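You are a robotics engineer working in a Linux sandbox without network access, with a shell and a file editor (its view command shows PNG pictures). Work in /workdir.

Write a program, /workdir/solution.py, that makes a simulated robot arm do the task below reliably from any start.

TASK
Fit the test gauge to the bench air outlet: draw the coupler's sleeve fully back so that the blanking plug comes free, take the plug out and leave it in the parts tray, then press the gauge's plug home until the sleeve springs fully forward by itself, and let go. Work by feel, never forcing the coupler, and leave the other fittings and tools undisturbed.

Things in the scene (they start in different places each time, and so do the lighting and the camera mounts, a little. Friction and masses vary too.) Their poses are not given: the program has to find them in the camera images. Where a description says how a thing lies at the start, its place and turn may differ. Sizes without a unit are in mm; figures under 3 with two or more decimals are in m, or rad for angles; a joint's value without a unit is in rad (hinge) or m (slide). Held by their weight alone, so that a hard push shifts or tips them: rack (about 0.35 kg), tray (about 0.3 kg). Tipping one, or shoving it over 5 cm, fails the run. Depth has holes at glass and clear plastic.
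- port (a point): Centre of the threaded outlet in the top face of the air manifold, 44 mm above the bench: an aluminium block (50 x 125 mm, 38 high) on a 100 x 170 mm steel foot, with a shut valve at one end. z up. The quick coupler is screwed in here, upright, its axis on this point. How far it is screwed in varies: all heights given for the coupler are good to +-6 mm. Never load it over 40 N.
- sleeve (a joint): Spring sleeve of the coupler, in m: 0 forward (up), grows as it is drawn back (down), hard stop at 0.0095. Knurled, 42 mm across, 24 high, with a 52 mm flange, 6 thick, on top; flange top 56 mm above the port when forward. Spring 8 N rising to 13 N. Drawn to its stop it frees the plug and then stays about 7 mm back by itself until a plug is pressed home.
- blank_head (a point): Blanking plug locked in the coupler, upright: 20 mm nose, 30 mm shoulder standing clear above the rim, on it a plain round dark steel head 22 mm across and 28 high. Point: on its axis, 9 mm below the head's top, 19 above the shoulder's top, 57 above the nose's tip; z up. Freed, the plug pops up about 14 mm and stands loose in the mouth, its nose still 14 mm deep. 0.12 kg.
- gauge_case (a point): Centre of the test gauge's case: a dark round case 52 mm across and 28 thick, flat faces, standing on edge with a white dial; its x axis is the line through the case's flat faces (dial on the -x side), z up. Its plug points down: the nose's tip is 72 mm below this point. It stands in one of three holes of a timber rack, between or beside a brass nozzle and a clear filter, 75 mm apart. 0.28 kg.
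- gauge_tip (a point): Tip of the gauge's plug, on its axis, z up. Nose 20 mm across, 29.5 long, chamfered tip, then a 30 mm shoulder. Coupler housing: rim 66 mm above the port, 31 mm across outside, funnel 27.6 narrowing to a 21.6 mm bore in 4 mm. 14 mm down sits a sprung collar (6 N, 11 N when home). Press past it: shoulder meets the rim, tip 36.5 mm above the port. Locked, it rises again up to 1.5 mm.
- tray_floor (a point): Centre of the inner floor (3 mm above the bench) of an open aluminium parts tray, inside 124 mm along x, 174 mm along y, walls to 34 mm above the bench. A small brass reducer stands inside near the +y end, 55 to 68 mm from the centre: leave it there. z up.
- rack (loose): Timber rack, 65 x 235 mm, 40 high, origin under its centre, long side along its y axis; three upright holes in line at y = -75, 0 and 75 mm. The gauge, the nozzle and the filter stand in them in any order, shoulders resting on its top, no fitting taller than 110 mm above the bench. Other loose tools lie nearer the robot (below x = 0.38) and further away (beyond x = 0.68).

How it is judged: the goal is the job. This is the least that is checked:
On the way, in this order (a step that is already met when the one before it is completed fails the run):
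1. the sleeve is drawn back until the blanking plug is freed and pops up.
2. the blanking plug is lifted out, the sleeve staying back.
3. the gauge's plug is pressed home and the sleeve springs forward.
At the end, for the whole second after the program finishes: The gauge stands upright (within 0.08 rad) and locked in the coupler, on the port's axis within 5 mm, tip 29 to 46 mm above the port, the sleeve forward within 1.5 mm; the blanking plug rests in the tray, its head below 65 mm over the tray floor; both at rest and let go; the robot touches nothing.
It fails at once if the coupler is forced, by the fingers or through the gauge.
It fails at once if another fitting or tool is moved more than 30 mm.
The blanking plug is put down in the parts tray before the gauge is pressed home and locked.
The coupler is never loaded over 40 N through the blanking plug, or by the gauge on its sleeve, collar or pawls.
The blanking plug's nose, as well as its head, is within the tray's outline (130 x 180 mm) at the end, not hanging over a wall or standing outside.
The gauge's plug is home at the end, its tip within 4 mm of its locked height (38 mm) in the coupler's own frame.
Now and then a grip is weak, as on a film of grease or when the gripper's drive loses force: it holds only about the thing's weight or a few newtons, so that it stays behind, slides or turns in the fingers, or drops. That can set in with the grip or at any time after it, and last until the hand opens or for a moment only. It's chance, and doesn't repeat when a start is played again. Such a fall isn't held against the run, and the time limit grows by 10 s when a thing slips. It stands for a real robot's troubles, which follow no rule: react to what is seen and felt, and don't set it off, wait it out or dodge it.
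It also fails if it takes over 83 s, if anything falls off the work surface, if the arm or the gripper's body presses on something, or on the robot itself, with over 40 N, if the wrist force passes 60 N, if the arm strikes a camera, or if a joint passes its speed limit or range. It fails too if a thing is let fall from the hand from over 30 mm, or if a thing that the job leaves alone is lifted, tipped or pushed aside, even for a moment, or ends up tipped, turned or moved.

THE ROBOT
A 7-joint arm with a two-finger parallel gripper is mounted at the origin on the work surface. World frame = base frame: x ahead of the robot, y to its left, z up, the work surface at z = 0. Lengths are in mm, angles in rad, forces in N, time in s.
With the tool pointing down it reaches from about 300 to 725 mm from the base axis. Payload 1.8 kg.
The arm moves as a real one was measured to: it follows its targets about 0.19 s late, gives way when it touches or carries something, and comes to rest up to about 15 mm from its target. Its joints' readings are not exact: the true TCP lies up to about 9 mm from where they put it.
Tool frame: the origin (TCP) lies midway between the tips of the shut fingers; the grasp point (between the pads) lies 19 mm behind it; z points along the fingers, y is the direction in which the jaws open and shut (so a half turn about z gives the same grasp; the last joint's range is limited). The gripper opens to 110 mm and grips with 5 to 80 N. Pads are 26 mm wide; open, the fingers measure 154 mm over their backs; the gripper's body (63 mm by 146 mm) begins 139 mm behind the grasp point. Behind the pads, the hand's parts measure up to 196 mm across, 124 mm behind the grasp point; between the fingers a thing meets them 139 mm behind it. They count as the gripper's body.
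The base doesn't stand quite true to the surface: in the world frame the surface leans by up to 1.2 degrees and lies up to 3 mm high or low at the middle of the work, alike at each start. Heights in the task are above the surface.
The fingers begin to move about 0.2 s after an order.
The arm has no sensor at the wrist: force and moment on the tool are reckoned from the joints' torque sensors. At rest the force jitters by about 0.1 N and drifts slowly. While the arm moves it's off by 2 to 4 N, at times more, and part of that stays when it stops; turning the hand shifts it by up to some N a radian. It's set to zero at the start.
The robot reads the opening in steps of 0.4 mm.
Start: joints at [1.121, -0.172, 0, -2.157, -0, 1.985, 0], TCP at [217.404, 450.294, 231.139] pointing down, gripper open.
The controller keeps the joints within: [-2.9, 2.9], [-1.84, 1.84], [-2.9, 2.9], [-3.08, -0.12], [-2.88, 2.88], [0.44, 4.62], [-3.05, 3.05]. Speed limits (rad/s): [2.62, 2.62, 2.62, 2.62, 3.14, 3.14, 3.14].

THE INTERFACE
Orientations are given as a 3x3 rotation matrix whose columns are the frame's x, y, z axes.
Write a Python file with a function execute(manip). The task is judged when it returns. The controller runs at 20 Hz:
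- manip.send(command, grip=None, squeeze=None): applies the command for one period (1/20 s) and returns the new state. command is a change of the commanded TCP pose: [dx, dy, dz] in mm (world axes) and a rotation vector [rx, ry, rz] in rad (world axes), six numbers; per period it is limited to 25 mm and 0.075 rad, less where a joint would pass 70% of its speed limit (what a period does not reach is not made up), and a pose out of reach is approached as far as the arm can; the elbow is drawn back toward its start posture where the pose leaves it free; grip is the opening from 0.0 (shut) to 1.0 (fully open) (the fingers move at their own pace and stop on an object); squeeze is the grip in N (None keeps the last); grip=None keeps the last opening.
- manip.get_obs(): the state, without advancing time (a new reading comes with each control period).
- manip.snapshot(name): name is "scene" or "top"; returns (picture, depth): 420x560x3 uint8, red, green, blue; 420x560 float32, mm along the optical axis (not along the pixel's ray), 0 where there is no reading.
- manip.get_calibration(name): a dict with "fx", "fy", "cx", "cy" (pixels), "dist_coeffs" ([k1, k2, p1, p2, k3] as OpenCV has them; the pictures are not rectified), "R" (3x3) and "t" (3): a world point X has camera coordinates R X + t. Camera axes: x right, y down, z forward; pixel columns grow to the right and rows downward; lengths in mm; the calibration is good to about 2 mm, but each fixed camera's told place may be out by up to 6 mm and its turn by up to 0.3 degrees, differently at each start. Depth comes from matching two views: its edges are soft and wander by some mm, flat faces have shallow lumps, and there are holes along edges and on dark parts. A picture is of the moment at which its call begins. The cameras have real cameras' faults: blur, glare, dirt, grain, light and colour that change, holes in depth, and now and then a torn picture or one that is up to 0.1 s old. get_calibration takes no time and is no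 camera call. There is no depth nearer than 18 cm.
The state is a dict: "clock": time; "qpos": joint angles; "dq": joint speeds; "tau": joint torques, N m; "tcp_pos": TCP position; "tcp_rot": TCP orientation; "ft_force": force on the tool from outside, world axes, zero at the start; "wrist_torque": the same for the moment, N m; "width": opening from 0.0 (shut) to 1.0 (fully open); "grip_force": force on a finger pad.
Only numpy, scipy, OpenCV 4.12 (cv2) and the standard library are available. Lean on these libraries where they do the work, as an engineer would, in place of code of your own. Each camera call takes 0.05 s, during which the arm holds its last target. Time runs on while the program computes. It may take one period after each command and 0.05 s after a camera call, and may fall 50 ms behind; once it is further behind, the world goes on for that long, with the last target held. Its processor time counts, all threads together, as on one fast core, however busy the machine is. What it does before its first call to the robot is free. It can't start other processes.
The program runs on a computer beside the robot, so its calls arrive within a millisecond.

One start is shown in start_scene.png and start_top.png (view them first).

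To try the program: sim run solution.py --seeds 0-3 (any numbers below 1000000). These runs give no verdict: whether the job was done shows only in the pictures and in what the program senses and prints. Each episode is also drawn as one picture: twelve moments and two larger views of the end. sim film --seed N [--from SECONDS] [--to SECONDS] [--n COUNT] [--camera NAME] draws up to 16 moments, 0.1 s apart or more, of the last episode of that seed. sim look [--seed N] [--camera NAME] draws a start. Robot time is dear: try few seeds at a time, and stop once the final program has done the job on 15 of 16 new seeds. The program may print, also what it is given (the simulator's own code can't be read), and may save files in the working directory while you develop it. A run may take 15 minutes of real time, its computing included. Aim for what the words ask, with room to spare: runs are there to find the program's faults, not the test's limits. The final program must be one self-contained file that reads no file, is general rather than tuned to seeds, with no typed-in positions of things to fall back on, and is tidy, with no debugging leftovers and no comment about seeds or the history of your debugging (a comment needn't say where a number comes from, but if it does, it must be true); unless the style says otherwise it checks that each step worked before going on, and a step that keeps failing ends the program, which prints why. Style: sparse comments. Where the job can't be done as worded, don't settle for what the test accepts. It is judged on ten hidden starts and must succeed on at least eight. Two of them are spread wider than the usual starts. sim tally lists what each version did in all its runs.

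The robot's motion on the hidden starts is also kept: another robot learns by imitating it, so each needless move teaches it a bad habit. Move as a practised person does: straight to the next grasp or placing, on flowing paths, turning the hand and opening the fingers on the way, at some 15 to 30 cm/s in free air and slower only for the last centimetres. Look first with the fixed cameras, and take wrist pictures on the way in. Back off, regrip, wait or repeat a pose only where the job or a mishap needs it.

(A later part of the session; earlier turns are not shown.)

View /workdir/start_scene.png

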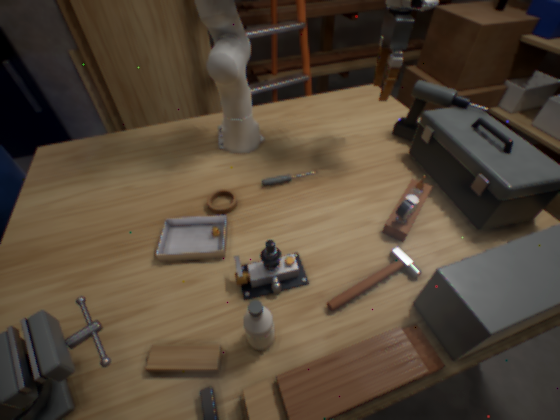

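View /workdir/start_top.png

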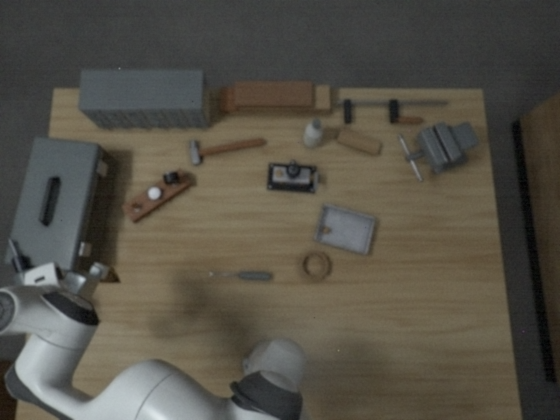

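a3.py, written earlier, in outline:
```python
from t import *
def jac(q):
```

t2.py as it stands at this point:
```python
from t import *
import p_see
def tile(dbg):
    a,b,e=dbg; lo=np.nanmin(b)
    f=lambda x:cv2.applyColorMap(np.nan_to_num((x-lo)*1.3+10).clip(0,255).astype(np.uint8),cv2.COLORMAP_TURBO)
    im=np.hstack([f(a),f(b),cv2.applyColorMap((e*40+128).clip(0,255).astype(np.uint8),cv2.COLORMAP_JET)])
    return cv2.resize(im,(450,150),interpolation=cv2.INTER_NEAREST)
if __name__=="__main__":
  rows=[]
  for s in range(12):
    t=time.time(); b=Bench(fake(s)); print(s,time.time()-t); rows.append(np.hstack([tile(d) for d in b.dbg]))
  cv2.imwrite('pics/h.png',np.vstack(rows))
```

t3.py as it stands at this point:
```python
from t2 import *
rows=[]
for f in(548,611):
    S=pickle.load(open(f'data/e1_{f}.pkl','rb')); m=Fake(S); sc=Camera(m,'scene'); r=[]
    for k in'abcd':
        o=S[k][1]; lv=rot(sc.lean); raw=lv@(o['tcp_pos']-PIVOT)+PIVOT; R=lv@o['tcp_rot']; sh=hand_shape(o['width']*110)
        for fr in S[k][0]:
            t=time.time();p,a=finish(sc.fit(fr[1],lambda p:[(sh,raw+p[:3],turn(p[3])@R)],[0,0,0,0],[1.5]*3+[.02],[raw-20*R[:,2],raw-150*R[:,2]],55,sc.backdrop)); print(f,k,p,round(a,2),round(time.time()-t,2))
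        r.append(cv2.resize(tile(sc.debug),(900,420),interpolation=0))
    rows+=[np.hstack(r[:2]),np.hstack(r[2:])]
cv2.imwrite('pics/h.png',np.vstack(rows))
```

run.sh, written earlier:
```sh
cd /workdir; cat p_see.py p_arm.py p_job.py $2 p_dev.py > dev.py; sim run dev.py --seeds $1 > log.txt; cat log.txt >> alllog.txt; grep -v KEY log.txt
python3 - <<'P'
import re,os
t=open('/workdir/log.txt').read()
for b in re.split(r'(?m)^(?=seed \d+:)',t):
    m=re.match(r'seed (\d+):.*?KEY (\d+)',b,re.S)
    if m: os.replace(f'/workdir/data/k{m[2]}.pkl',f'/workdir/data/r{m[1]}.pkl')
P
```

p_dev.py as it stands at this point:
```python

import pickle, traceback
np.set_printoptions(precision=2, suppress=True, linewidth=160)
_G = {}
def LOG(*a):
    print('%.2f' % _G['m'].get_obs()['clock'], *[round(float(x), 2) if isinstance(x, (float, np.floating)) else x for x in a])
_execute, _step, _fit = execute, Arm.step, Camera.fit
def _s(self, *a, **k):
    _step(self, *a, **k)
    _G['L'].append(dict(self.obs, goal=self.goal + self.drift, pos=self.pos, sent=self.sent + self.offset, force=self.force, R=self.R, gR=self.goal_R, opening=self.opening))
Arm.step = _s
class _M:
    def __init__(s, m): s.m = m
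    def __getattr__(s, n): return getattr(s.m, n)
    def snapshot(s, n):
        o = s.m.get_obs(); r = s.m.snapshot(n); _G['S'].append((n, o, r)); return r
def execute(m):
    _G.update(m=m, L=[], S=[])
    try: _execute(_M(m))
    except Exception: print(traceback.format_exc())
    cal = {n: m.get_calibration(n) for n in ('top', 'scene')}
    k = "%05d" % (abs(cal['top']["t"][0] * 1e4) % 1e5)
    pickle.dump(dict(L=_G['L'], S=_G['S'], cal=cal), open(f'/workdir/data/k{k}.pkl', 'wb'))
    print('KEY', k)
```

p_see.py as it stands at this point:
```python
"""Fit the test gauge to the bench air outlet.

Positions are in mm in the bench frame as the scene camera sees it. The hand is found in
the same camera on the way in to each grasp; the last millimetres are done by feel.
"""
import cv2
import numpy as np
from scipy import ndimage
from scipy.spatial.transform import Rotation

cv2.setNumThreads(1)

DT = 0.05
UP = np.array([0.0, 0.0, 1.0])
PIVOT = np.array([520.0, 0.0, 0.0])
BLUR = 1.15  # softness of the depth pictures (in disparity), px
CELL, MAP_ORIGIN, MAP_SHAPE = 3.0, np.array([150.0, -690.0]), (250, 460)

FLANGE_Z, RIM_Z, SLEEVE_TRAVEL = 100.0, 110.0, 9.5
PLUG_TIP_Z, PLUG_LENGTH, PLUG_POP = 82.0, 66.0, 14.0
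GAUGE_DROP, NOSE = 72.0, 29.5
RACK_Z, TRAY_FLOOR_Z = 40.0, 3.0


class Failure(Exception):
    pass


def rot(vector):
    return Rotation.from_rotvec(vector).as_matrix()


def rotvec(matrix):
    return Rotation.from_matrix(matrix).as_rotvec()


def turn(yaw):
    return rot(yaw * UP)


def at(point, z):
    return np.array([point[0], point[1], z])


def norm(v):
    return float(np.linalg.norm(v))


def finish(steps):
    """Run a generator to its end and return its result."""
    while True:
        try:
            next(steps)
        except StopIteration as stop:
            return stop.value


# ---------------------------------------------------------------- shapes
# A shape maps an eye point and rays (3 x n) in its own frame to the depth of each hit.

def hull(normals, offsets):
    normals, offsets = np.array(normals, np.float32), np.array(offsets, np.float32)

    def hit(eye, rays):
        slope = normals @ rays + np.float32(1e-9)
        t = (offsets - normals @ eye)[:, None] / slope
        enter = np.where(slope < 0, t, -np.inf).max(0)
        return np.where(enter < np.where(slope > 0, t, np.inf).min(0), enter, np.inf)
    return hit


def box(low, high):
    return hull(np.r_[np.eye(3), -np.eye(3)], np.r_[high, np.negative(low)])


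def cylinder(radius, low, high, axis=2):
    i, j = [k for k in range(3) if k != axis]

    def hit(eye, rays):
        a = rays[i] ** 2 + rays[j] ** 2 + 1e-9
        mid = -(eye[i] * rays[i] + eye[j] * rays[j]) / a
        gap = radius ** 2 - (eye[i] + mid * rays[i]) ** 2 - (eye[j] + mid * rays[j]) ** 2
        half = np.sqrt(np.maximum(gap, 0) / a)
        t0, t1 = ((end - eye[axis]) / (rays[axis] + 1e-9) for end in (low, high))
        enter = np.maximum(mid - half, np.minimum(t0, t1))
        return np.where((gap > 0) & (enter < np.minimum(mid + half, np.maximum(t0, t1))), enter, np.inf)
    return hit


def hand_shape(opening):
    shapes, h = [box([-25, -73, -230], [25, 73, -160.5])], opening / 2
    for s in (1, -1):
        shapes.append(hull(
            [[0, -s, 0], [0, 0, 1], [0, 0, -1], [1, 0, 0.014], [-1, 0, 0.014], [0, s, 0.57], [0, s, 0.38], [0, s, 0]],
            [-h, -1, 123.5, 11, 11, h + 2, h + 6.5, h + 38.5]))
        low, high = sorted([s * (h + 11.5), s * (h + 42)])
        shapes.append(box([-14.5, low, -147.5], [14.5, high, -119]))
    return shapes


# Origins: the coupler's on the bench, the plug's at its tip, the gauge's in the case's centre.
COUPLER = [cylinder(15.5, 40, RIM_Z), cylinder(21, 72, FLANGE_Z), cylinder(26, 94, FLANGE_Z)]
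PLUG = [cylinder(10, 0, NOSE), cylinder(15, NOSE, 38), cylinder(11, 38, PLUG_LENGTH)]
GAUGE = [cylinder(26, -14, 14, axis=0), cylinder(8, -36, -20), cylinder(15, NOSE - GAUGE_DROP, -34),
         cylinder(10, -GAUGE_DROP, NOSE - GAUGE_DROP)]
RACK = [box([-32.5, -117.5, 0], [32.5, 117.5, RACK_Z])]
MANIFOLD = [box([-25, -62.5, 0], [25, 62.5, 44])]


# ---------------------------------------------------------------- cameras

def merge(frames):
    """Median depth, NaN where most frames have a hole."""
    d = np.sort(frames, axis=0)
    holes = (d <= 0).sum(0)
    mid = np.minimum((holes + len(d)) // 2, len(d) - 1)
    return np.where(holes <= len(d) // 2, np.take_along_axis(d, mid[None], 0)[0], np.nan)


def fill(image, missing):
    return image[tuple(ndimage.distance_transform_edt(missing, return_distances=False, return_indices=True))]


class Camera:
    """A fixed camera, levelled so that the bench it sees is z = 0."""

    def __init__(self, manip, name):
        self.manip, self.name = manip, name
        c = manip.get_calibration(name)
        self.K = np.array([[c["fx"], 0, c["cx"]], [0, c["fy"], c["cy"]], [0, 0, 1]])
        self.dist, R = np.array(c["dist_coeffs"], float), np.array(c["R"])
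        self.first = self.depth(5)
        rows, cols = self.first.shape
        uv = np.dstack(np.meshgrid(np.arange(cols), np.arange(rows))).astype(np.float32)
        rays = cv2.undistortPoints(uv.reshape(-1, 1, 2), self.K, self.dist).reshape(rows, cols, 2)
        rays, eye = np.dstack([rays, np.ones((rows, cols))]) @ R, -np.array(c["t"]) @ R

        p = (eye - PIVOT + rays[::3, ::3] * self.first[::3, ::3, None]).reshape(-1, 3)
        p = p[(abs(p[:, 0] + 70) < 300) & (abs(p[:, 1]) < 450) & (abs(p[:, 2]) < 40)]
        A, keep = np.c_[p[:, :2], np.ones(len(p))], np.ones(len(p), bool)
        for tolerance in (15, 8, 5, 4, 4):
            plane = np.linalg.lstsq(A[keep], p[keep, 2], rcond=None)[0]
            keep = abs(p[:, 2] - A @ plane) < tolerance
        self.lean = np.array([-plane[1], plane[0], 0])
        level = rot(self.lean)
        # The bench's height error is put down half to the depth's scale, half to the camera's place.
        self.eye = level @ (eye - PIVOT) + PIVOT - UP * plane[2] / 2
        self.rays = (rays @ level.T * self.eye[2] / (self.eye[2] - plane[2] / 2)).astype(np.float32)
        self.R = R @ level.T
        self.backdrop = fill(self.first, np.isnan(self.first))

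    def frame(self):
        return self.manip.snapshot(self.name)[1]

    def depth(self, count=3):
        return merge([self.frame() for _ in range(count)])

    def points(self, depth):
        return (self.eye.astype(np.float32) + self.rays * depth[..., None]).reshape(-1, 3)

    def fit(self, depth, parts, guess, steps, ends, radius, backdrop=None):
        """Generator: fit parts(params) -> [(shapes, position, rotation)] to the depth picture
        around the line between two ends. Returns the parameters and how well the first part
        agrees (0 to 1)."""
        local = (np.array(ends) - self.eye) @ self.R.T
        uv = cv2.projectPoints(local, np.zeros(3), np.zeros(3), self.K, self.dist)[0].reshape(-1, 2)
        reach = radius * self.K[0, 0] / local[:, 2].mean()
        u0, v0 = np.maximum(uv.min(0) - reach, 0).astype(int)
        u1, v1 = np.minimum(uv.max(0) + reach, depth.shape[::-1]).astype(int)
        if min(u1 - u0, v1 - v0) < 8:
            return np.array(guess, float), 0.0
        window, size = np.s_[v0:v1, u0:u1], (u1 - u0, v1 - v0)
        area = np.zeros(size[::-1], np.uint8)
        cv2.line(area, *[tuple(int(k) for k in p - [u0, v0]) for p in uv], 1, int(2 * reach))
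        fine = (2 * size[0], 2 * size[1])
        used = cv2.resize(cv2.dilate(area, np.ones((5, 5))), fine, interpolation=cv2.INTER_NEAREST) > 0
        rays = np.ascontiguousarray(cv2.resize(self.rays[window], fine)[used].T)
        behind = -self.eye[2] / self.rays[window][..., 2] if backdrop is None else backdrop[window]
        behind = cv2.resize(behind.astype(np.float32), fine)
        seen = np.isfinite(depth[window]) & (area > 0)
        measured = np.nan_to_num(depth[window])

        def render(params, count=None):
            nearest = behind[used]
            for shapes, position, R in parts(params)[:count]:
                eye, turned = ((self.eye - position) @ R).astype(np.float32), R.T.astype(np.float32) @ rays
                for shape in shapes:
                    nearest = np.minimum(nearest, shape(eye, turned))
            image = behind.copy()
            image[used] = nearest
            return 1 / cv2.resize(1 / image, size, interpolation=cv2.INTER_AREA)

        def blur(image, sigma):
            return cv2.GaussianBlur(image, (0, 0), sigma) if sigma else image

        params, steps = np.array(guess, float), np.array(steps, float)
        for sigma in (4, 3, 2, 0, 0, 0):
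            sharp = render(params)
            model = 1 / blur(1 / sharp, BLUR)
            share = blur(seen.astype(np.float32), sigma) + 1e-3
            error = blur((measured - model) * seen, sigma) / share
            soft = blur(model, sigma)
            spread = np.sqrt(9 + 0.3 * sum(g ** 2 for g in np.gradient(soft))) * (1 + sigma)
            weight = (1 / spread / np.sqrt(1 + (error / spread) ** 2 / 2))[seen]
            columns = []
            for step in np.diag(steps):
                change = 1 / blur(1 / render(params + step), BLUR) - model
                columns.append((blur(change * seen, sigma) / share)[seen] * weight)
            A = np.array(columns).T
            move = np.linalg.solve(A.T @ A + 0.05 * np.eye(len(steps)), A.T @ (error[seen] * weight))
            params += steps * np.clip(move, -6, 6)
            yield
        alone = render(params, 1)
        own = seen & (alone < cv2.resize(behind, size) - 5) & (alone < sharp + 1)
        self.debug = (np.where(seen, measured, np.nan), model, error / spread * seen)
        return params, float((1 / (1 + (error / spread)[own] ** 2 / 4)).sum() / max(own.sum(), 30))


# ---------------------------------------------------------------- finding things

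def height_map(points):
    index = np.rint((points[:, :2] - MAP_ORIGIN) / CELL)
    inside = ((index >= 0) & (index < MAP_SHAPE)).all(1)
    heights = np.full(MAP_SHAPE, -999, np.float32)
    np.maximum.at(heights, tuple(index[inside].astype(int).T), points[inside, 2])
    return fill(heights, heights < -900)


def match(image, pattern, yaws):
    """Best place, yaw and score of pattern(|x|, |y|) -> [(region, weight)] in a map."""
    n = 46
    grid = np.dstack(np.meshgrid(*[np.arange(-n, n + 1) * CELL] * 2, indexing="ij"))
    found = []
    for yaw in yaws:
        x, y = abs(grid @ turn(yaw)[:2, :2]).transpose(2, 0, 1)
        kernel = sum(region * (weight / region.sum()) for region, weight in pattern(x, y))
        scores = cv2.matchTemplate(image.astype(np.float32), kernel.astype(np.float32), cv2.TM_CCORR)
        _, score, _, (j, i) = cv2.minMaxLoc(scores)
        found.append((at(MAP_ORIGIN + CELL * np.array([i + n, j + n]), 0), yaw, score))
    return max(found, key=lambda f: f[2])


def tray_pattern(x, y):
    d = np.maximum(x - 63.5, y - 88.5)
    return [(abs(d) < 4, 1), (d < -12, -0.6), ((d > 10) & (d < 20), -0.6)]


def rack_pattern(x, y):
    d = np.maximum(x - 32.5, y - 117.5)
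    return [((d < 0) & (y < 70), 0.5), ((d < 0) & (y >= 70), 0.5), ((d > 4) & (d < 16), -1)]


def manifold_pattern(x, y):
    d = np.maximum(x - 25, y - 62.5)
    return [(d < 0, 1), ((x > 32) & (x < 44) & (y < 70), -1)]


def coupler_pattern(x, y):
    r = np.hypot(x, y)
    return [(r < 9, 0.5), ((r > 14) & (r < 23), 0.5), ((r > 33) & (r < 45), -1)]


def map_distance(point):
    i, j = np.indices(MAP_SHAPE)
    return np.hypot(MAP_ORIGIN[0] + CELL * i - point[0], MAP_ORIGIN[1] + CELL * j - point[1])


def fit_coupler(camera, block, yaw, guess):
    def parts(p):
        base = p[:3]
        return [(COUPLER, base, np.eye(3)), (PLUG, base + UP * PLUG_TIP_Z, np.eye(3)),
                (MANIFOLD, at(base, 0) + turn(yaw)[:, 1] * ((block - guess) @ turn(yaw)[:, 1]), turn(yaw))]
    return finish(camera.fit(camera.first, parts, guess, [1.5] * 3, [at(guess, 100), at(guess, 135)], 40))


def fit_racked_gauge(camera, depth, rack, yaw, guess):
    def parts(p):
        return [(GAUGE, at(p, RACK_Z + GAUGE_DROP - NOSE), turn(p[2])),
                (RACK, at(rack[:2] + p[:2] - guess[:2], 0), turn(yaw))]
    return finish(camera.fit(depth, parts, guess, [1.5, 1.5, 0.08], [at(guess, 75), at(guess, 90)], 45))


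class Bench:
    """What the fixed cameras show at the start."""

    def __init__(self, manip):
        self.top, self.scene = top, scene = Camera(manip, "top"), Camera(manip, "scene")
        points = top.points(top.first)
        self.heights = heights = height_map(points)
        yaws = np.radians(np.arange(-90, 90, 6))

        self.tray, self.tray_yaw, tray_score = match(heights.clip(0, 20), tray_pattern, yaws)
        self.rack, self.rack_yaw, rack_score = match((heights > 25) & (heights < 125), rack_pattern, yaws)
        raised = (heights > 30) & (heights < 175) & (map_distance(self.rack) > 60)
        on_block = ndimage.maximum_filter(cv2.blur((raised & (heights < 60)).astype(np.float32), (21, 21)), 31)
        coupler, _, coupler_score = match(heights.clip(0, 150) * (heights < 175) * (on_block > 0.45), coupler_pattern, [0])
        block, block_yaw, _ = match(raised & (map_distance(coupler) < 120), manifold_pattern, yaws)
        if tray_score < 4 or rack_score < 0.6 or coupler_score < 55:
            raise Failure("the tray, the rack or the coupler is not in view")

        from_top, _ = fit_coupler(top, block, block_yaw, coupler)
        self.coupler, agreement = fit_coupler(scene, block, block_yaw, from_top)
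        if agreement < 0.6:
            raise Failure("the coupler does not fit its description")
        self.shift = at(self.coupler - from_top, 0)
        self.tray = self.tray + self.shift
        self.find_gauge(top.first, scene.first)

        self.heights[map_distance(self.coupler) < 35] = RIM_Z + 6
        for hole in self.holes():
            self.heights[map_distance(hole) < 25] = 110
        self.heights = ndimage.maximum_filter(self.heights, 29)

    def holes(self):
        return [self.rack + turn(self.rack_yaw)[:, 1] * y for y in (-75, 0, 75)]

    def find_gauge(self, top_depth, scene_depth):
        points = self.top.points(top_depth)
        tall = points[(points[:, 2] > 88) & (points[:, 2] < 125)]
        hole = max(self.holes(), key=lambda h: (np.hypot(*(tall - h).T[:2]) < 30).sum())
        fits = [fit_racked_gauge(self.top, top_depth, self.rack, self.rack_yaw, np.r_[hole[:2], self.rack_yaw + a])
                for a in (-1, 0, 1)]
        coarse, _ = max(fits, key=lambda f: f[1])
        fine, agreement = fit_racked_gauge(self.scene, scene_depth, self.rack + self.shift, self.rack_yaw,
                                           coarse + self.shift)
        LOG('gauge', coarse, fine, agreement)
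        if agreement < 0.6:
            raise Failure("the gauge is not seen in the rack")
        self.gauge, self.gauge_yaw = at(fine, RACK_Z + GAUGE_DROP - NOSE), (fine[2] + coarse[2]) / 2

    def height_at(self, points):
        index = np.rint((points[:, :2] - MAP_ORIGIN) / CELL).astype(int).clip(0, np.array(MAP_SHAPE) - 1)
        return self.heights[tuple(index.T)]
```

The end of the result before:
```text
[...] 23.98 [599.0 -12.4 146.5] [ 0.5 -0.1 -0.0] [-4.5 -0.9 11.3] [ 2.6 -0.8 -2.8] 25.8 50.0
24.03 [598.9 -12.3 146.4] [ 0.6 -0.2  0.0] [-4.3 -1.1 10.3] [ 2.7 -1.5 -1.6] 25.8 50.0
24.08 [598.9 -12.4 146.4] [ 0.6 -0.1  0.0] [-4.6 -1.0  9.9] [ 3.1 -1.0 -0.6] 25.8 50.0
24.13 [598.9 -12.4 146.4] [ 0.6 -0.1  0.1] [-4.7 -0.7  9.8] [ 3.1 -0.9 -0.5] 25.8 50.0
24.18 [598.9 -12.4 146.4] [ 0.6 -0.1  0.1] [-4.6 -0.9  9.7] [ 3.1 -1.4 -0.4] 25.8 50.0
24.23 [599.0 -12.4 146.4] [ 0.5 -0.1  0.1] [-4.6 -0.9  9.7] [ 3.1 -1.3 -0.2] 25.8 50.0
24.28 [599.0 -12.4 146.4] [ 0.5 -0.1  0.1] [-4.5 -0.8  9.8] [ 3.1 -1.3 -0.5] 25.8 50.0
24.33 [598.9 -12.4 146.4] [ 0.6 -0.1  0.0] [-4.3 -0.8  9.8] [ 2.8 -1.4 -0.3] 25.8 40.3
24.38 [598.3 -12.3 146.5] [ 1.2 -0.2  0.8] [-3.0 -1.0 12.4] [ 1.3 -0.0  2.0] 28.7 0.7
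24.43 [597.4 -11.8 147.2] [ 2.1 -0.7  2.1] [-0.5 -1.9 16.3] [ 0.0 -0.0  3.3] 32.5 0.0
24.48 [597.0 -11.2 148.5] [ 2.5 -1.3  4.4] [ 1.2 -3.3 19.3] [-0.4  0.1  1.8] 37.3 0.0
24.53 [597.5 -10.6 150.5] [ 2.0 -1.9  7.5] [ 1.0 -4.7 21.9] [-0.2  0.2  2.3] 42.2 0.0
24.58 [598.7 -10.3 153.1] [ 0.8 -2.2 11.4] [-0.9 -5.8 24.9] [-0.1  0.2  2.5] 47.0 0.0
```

```bash
cd /workdir; sed -i 's/sent=self.sent + self.offset,/sent=self.sent + self.offset, sR=self.sent_R, raw=self.raw, sraw=self.sent,/' p_dev.py; bash run.sh 0,1,5; cat > a6.py <<'E'
from a3 import *
import sys
out=[]
for s in sys.argv[1:]:
    L=pickle.load(open(f'data/r{s}.pkl','rb'))['L']; T=np.array([o['clock'] for o in L])
    S=np.array([np.r_[o['sraw'],rotvec(o['sR']@L[0]['R'].T)] for o in L]); D=np.array([np.interp(T-.17,T,a) for a in S.T]).T
    E=np.array([np.linalg.pinv(jac(o['qpos']))@np.r_[d[:3]-o['raw'],rotvec(rot(d[3:])@L[0]['R']@o['R'].T)] for o,d in zip(L,D)])*1000
    Q=np.array([o['dq'] for o in L]); A=np.gradient(Q,T,axis=0); F=np.array([np.linalg.norm(o['force']) for o in L])
    for j in(1,3,4,5,6):
        k=(abs(Q[:,j])>.015)&(F<4); X=np.c_[np.sign(Q[:,j]),np.ones(len(T)),Q[:,j],A[:,j]][k]; c=np.linalg.lstsq(X,E[k,j],rcond=None)[0]; print(s,j+1,c,(X@c-E[k,j]).std().round(1))
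E
python3 a6.py 0 1 5
```

```text
seed 0: ran (26.38 s, 0.18 s of it while the program computed)
  peaks (forces smoothed over 0.04 s; joint_speed as a share of its limit): {'wrist_N': 23.41, 'joint_speed': 0.29}
  printed:
    0.68 gauge [ 569.98 -357.67   -0.02] [ 562.11 -359.26    0.07] 0.94
    3.98 hand [-3.65  0.71  0.07  0.07] 0.77 [0. 0. 0.]
    4.58 near [-1.11  0.61 20.42] 57.86
    5.98 sleeve 3.33 -7.85 [-5.39 -0.65 21.57] [-0.24  0.22 -7.85]
    6.38 eased [ 1.13  0.35 -4.21] [ 0.37 -0.04  1.08]
    8.13 grasp 19.04 24.71 [651.58  -3.42 131.8 ] [ 3.7  -0.56  0.  ] [ 0.87 -0.16 -0.36]
    8.13 felt [ -0.37   0.99 -40.93]
    11.48 tray [ 4.52 -0.31 -4.1 ] [-2.01 -0.59  5.43] 19.04
    15.48 hand [-2.43  4.9  -4.19  0.01] 0.74 [-3.65  0.71 -3.58]
    16.38 at gauge [0.28 0.72 0.47]
    17.23 grasp 26.13 49.6 [ 563.64 -360.5    70.81] [0.13 0.02 0.  ] [ 0.73 -0.06 -0.58]
    20.58 held [ -3.75   4.01  -4.5   -1.05 -16.2   -0.  ] 0.56 [-3.65  0.71 -3.58] [ 2.91 -1.55  0.92]
    20.58 tip [-1.21  0.   55.8 ] [-5.18  3.07  0.62]
    21.13 over rim [ 0.39 -0.65 17.28]
    23.18 home [  0.68  -0.72 -24.82] [-2.97 -0.26 22.22] [-0.31  0.59 24.83]
    23.58 eased [  0.92  -0.97 -22.59] [ 1.29  0.27 -1.55]
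seed 1: ran (30.3 s, 0.2 s of it while the program computed)
  peaks (forces smoothed over 0.04 s; joint_speed as a share of its limit): {'wrist_N': 23.92, 'joint_speed': 0.39}
  printed:
    0.64 gauge [447.58 -59.41   0.56] [451.32 -70.36   0.51] 0.91
    4.99 hand [ 5.72 14.03 -2.6  -0.07] 0.69 [0. 0. 0.]
    5.64 near [-2.96  1.57 24.69] 54.13
    6.94 sleeve 3.97 -6.92 [-4.24  6.62 21.68] [-0.66  2.81 -6.92]
    7.29 eased [ 0.22  1.4  -3.57] [-0.82  2.12  3.25]
    9.14 grasp 19.04 24.79 [ 550.6  -426.31  133.47] [0.22 0.12 0.  ] [ 1.02  0.27 -1.22]
    9.14 felt [ -0.37  -2.31 -41.19]
    14.69 tray [ 1.66 -0.45 -8.75] [-0.17  0.28  5.11] 19.04
    18.44 hand [  0.77   4.32 -12.45   0.01] 0.72 [ 5.72 14.03 -7.18]
    19.84 at gauge [ 0.73 -0.55 -0.69]
    20.69 grasp 26.13 48.52 [452.46 -70.69  70.57] [0. 0. 0.] [ 0.33  0.01 -1.64]
    23.99 held [ 9.73 11.7   0.2   1.37 -1.69 -0.01] 0.19 [ 5.72 14.03 -7.18] [ 4.07 -2.14 -7.4 ]
    23.99 tip [ 0.82  0.   70.3 ] [  9.56  10.65 -17.48]
    24.59 over rim [ 0.67  0.4  19.96]
    27.09 home [  4.76   3.33 -28.98] [-1.82  2.7  20.7 ] [-0.66 -5.79 28.98]
    27.44 eased [  4.76   3.58 -26.57] [ 0.46 -0.15 -5.09]
seed 5: ran (26.77 s, 0.17 s of it while the program computed)
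  peaks (forces smoothed over 0.04 s; joint_speed as a share of its limit): {'wrist_N': 22.87, 'joint_speed': 0.45}
  printed:
    0.68 gauge [ 509.63 -326.11    0.03] [ 512.63 -327.72   -0.01] 0.94
    3.08 hand [-5.64  1.04 -9.34  0.1 ] 0.5 [0. 0. 0.]
    3.42 hand [-6.39  0.89 -8.75  0.11] 0.54 [0. 0. 0.]
    3.77 hand [ 4.2   7.82 -5.09 -0.15] 0.69 [0. 0. 0.]
    3.83 near [ 1.42  3.02 22.42] 63.83
    5.47 sleeve -1.98 -13.2 [-1.71 -1.79 21.66] [ -0.68  -1.55 -13.2 ]
    5.88 eased [-0.33 -0.9  -9.75] [ 0.03 -1.24  3.5 ]
    7.42 grasp 18.67 24.91 [602.9  381.43 139.54] [-0.31 -0.26  0.  ] [-0.94 -0.99 -1.73]
    7.42 felt [ -1.15   0.22 -40.54]
    10.82 tray [-1.79 -1.28 -3.86] [-1.92  0.65  6.76] 18.67
    14.22 hand [ 2.1   6.24 -1.09 -0.01] 0.74 [ 4.2   7.82 -3.4 ]
    15.12 at gauge [-0.4  -0.52  0.63]
    15.93 grasp 26.88 47.71 [ 514.52 -327.93   70.58] [0.24 1.49 0.  ] [-0.35 -0.1  -1.4 ]
    20.48 held [ -3.02   3.53  -2.2    1.35 -10.31   0.08] 0.55 [ 4.2   7.82 -3.4 ] [ 8.03 -2.48 -1.18]
    20.48 tip [ 6.84  0.   61.48] [-9.94  2.11 -4.88]
    21.07 over rim [-2.86 -3.96 19.02]
    23.38 home [ -1.23  -0.06 -32.33] [-4.87 -3.65 25.93] [ 1.76  0.08 32.3 ]
    23.98 eased [ -3.07  -1.09 -30.17] [ 0.85  1.33 -0.53]
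seed 0 drawn, picture: /workdir/pics/film_21_0.png
seed 1 drawn, picture: /workdir/pics/film_21_1.png
seed 5 drawn, picture: /workdir/pics/film_21_5.png
3 run
0 2 [  2.5   -7.51 109.67  -1.74] 8.1
0 4 [  5.56   1.37 104.82  -0.73] 10.7
0 5 [14.43  1.52 36.08 -5.35] 4.6
0 6 [24.18 -3.2  26.27  2.19] 7.5
0 7 [14.37 -0.62 22.62 -2.39] 4.1
1 2 [ 6.81 -9.03 92.26 -0.95] 8.7
1 4 [  6.72  -2.28 107.81  -5.71] 10.6
1 5 [ 9.89  5.44 57.14 -7.77] 4.1
1 6 [15.03 -1.99 83.58 -2.1 ] 12.5
1 7 [13.76 -4.39 18.36 -0.62] 5.0
5 2 [ 7.29 -8.   99.24 -0.52] 10.4
5 4 [  8.45  -2.32 104.71  -2.51] 13.5
5 5 [  4.63  -0.58 129.06  -4.72] 5.2
5 6 [25.46 -1.7  33.38  1.51] 9.9
5 7 [11.61 -2.08 20.76 -5.51] 5.5
```

```bash
cd /workdir; cat > t5.py <<'E'
from t2 import *
import sys
def rec(s):
    D=pickle.load(open(f'data/r{s}.pkl','rb')); S=D['S']
    m=Fake(dict(top=[x[2] for x in S[:5]],scene=[x[2] for x in S[5:10]],top_cal=D['cal']['top'],scene_cal=D['cal']['scene']))
    b=Bench(m); lv=rot((b.top.lean+b.scene.lean)/2)
    return b,[(n,o,lv@(o['tcp_pos']-PIVOT)+PIVOT,lv@o['tcp_rot'],r[1]) for n,o,r in S[10:]]
if __name__=="__main__":
  T=[]
  for s in sys.argv[1:]:
    b,F=rec(s); sc=b.scene
    for n,o,raw,R,d in F:
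        if o['grip_force']>5: continue
        sh=hand_shape(o['width']*110); r=[]
        for tw in(0,.035,.07):
            Rt=turn(tw)@R
            p=np.zeros(3)
            for k in range(2):
                p,a=finish(sc.fit(d,lambda p:[(sh,raw+p,Rt)],p,[1.5]*3,[raw+p-20*R[:,2],raw+p-150*R[:,2]],55,sc.backdrop)); r.append(f'{p} {a:.2f}')
            if tw==.035: T.append(cv2.resize(tile(sc.debug),(630,300),interpolation=0))
        print(s,'%.1f'%o['clock'],*r)
  T+=[T[0]*0]*2
  cv2.imwrite('pics/h.png',np.vstack([np.hstack(T[i:i+3]) for i in range(0,len(T)-2,3)]))
E
python3 t5.py 0 1 2 5; cat > t6.py <<'E'
from t2 import *
p0=np.array([217.14,449.76,230.12]);R0=np.array([[.4348,.9005,-.0008],[.9005,-.4348,-.0017],[-.0019,0,-1]])
for s in range(12):
    m=fake(s); r=[]
    for n in('scene','top'):
        c=Camera(m,n); lv=rot(c.lean); raw=lv@(p0-PIVOT)+PIVOT; R=lv@R0; sh=hand_shape(110); p=np.zeros(4)
        bd=c.backdrop.copy(); bd=np.maximum(bd,cv2.dilate(bd,np.ones((25,25))))
        for k in range(2): p,a=finish(c.fit(c.first,lambda p:[(sh,raw+p[:3],turn(p[3])@R)],p,[2,2,2,.03],[raw-20*R[:,2],raw-150*R[:,2]],90,bd))
        r+=[p,round(a,2)]
    print(s,*r)
E
python3 t6.py
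```

View /workdir/pics/h.png

```text
0 [ -5.81   0.18 -13.56   0.09] 0.67 [ 1.92 -4.7   1.68  0.15] 0.5
1 [-2.55 -3.02 -2.47  0.08] 0.8 [-8.61  2.09  3.27  0.17] 0.52
2 [-4.13  0.76 -9.04  0.07] 0.79 [-0.99 -9.71  3.12  0.24] 0.61
3 [ -5.65  -0.23 -11.86   0.08] 0.75 [ -5.16 -10.15   0.38   0.2 ] 0.66
4 [-7.52 -1.01 -9.62  0.07] 0.76 [-5.23 -6.2  -0.52  0.17] 0.73
5 [-6.49 -1.48 -5.92  0.09] 0.76 [-2.28 -8.76  0.14  0.17] 0.49
6 [-6.17  0.87 -6.92  0.11] 0.72 [-7.19 -5.22  0.46  0.15] 0.57
7 [-3.88  1.24 -1.93  0.07] 0.84 [-8.51 -7.98 -1.6   0.14] 0.52
8 [ 3.91 -1.88 -6.82  0.06] 0.85 [ -5.4  -10.88   0.47   0.2 ] 0.64
9 [ -9.9    1.57 -10.78   0.08] 0.72 [ 1.74 -5.27  3.    0.22] 0.67
10 [ -3.7    4.73 -11.96   0.08] 0.73 [ -3.37 -10.87   4.09   0.19] 0.69
11 [-9.81 -3.25 -9.01  0.08] 0.75 [-11.6   -5.87   1.66   0.15] 0.7
Traceback (most recent call last):
  File "/workdir/t5.py", line 11, in <module>
    b,F=rec(s); sc=b.scene
        ~~~^^^
  File "/workdir/t5.py", line 6, in rec
    b=Bench(m); lv=rot((b.top.lean+b.scene.lean)/2)
  File "/workdir/p_see.py", line 307, in __init__
    self.find_gauge(top.first, scene.first)
    ~~~~~~~~~~~~~~~^^^^^^^^^^^^^^^^^^^^^^^^
  File "/workdir/p_see.py", line 326, in find_gauge
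    LOG('gauge', coarse, fine, agreement)
    ^^^
NameError: name 'LOG' is not defined
```

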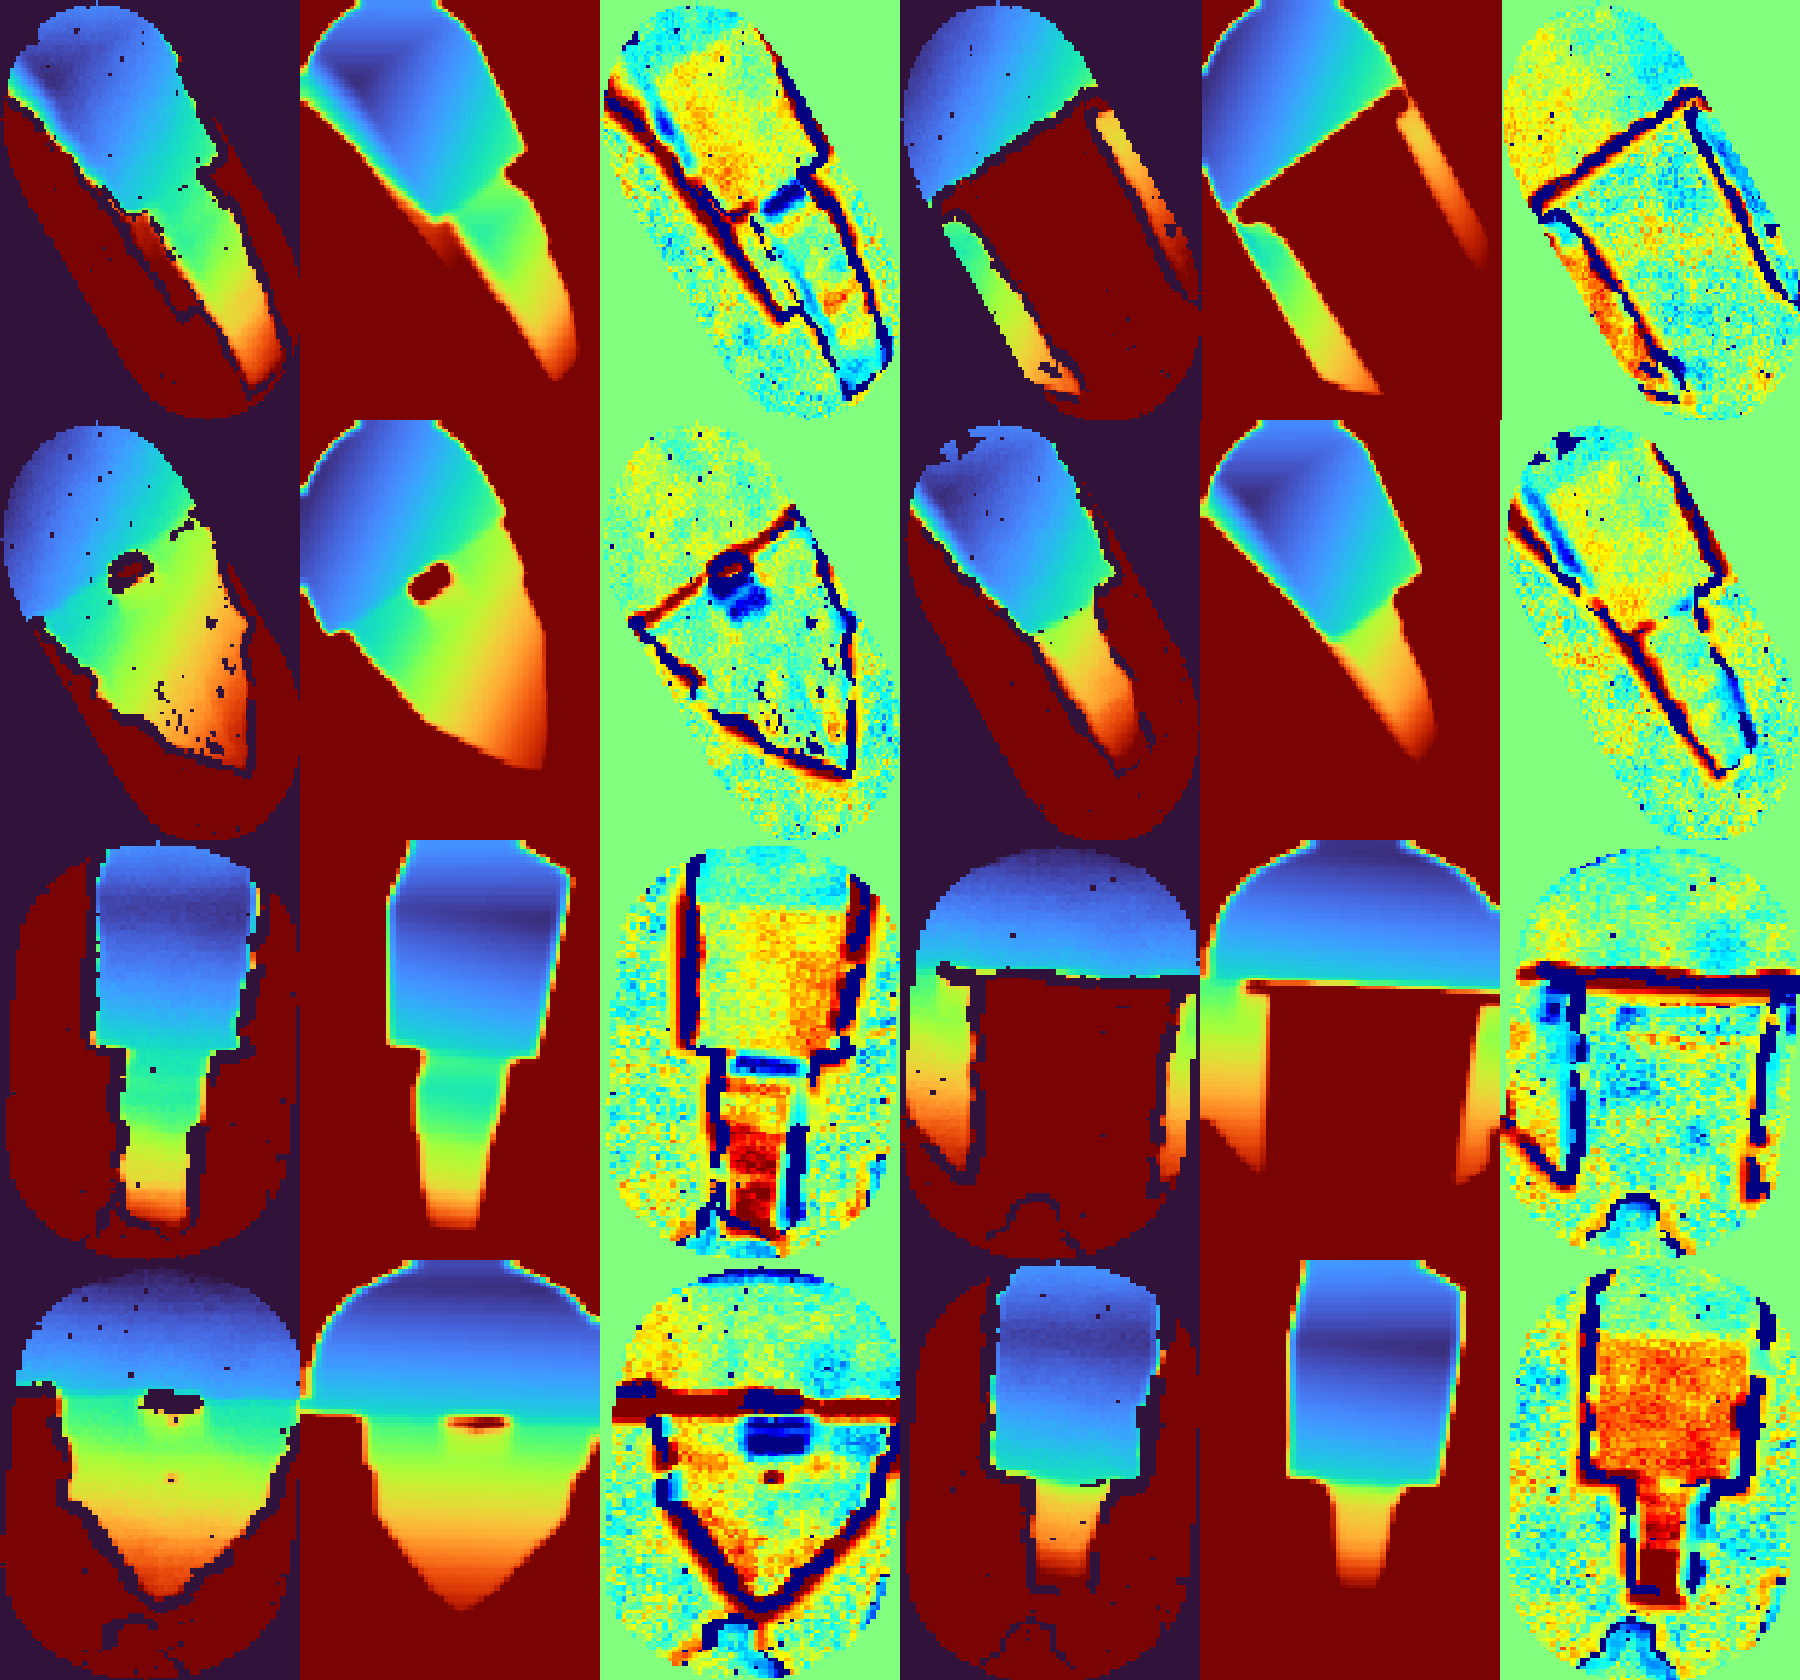

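```bash
cd /workdir; sed -i 's/seen = np.isfinite(depth\[window\]) & /seen = (depth[window] > 0) \& /' p_see.py; sed -i '1a import p_see; p_see.LOG=lambda *a:None' t.py; python3 t3.py | awk 'NR%3==1'; python3 t5.py 0 1 2 5
```

View /workdir/pics/h.png

```text
548 a [ 3.6   4.41 -5.04  0.03] 0.91 0.13
548 b [ 2.28  4.69 -4.2   0.04] 0.95 0.16
548 c [ 2.97  5.19 -4.97  0.05] 0.95 0.12
548 d [ 3.27  5.45 -3.65  0.02] 0.94 0.16
611 a [-1.65  8.8  -2.24 -0.  ] 0.91 0.13
611 b [-2.58  7.68 -3.17  0.03] 0.94 0.14
611 c [-2.9   7.62 -2.73  0.04] 0.92 0.1
611 d [-1.9   7.43 -2.19  0.02] 0.92 0.13
0 3.6 [-2.98  5.06  0.35] 0.90 [-2.94  5.12  0.42] 0.87 [-3.81  3.01  0.31] 0.91 [-3.77  3.05  0.43] 0.88 [-4.57  1.08  0.34] 0.89 [-4.57  1.09  0.41] 0.87
0 15.1 [-2.49  3.93 -2.41] 0.80 [-2.49  3.88 -2.5 ] 0.80 [-2.49  3.46 -2.65] 0.80 [-2.54  3.45 -2.78] 0.80 [-2.41  3.05 -2.98] 0.74 [-2.48  3.1  -3.15] 0.73
1 4.6 [ 2.02  8.09 -2.84] 0.93 [ 1.92  7.91 -2.98] 0.92 [ 3.09  5.67 -2.85] 0.92 [ 3.13  5.72 -2.97] 0.92 [ 4.44  3.64 -2.85] 0.92 [ 4.48  3.74 -2.87] 0.92
1 18.1 [ 0.04  3.17 -4.1 ] 0.87 [ 0.07  3.22 -4.06] 0.88 [ 0.82  3.   -3.21] 0.91 [ 0.88  3.05 -3.14] 0.91 [ 1.45  2.56 -2.5 ] 0.84 [ 1.57  2.5  -2.32] 0.85
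2 3.5 [-3.18  9.86  1.14] 0.92 [-3.16  9.83  1.21] 0.92 [-3.82  7.81  1.2 ] 0.92 [-3.84  7.78  1.21] 0.92 [-4.34  6.27  1.26] 0.90 [-4.33  6.16  1.26] 0.90
2 15.0 [-4.82  7.2  -1.21] 0.88 [-4.8   7.18 -1.1 ] 0.88 [-5.46  6.51 -0.93] 0.90 [-5.44  6.52 -0.9 ] 0.90 [-6.18  5.65 -0.59] 0.86 [-6.18  5.65 -0.7 ] 0.86
5 2.7 [-2.86  3.82 -2.82] 0.91 [-2.9   3.84 -2.88] 0.91 [-4.66  2.66 -2.95] 0.91 [-4.65  2.67 -2.96] 0.91 [-6.13  1.77 -2.6 ] 0.88 [-6.12  1.82 -2.69] 0.88
5 3.1 [-3.41  3.92 -4.1 ] 0.90 [-3.39  3.96 -4.12] 0.90 [-5.24  2.66 -3.96] 0.91 [-5.24  2.69 -4.04] 0.91 [-6.77  1.8  -3.81] 0.89 [-6.72  1.86 -3.85] 0.89
5 3.4 [-3.27  3.68 -2.5 ] 0.91 [-3.27  3.68 -2.49] 0.91 [-5.17  2.34 -2.58] 0.92 [-5.17  2.33 -2.58] 0.92 [-6.72  1.4  -2.42] 0.91 [-6.69  1.44 -2.5 ] 0.90
5 13.9 [ 1.47  5.04 -0.23] 0.88 [ 1.64  4.95 -0.1 ] 0.89 [ 1.87  3.92 -0.41] 0.91 [ 1.91  3.92 -0.37] 0.91 [ 2.44  2.57 -0.41] 0.92 [ 2.43  2.58 -0.41] 0.92
```

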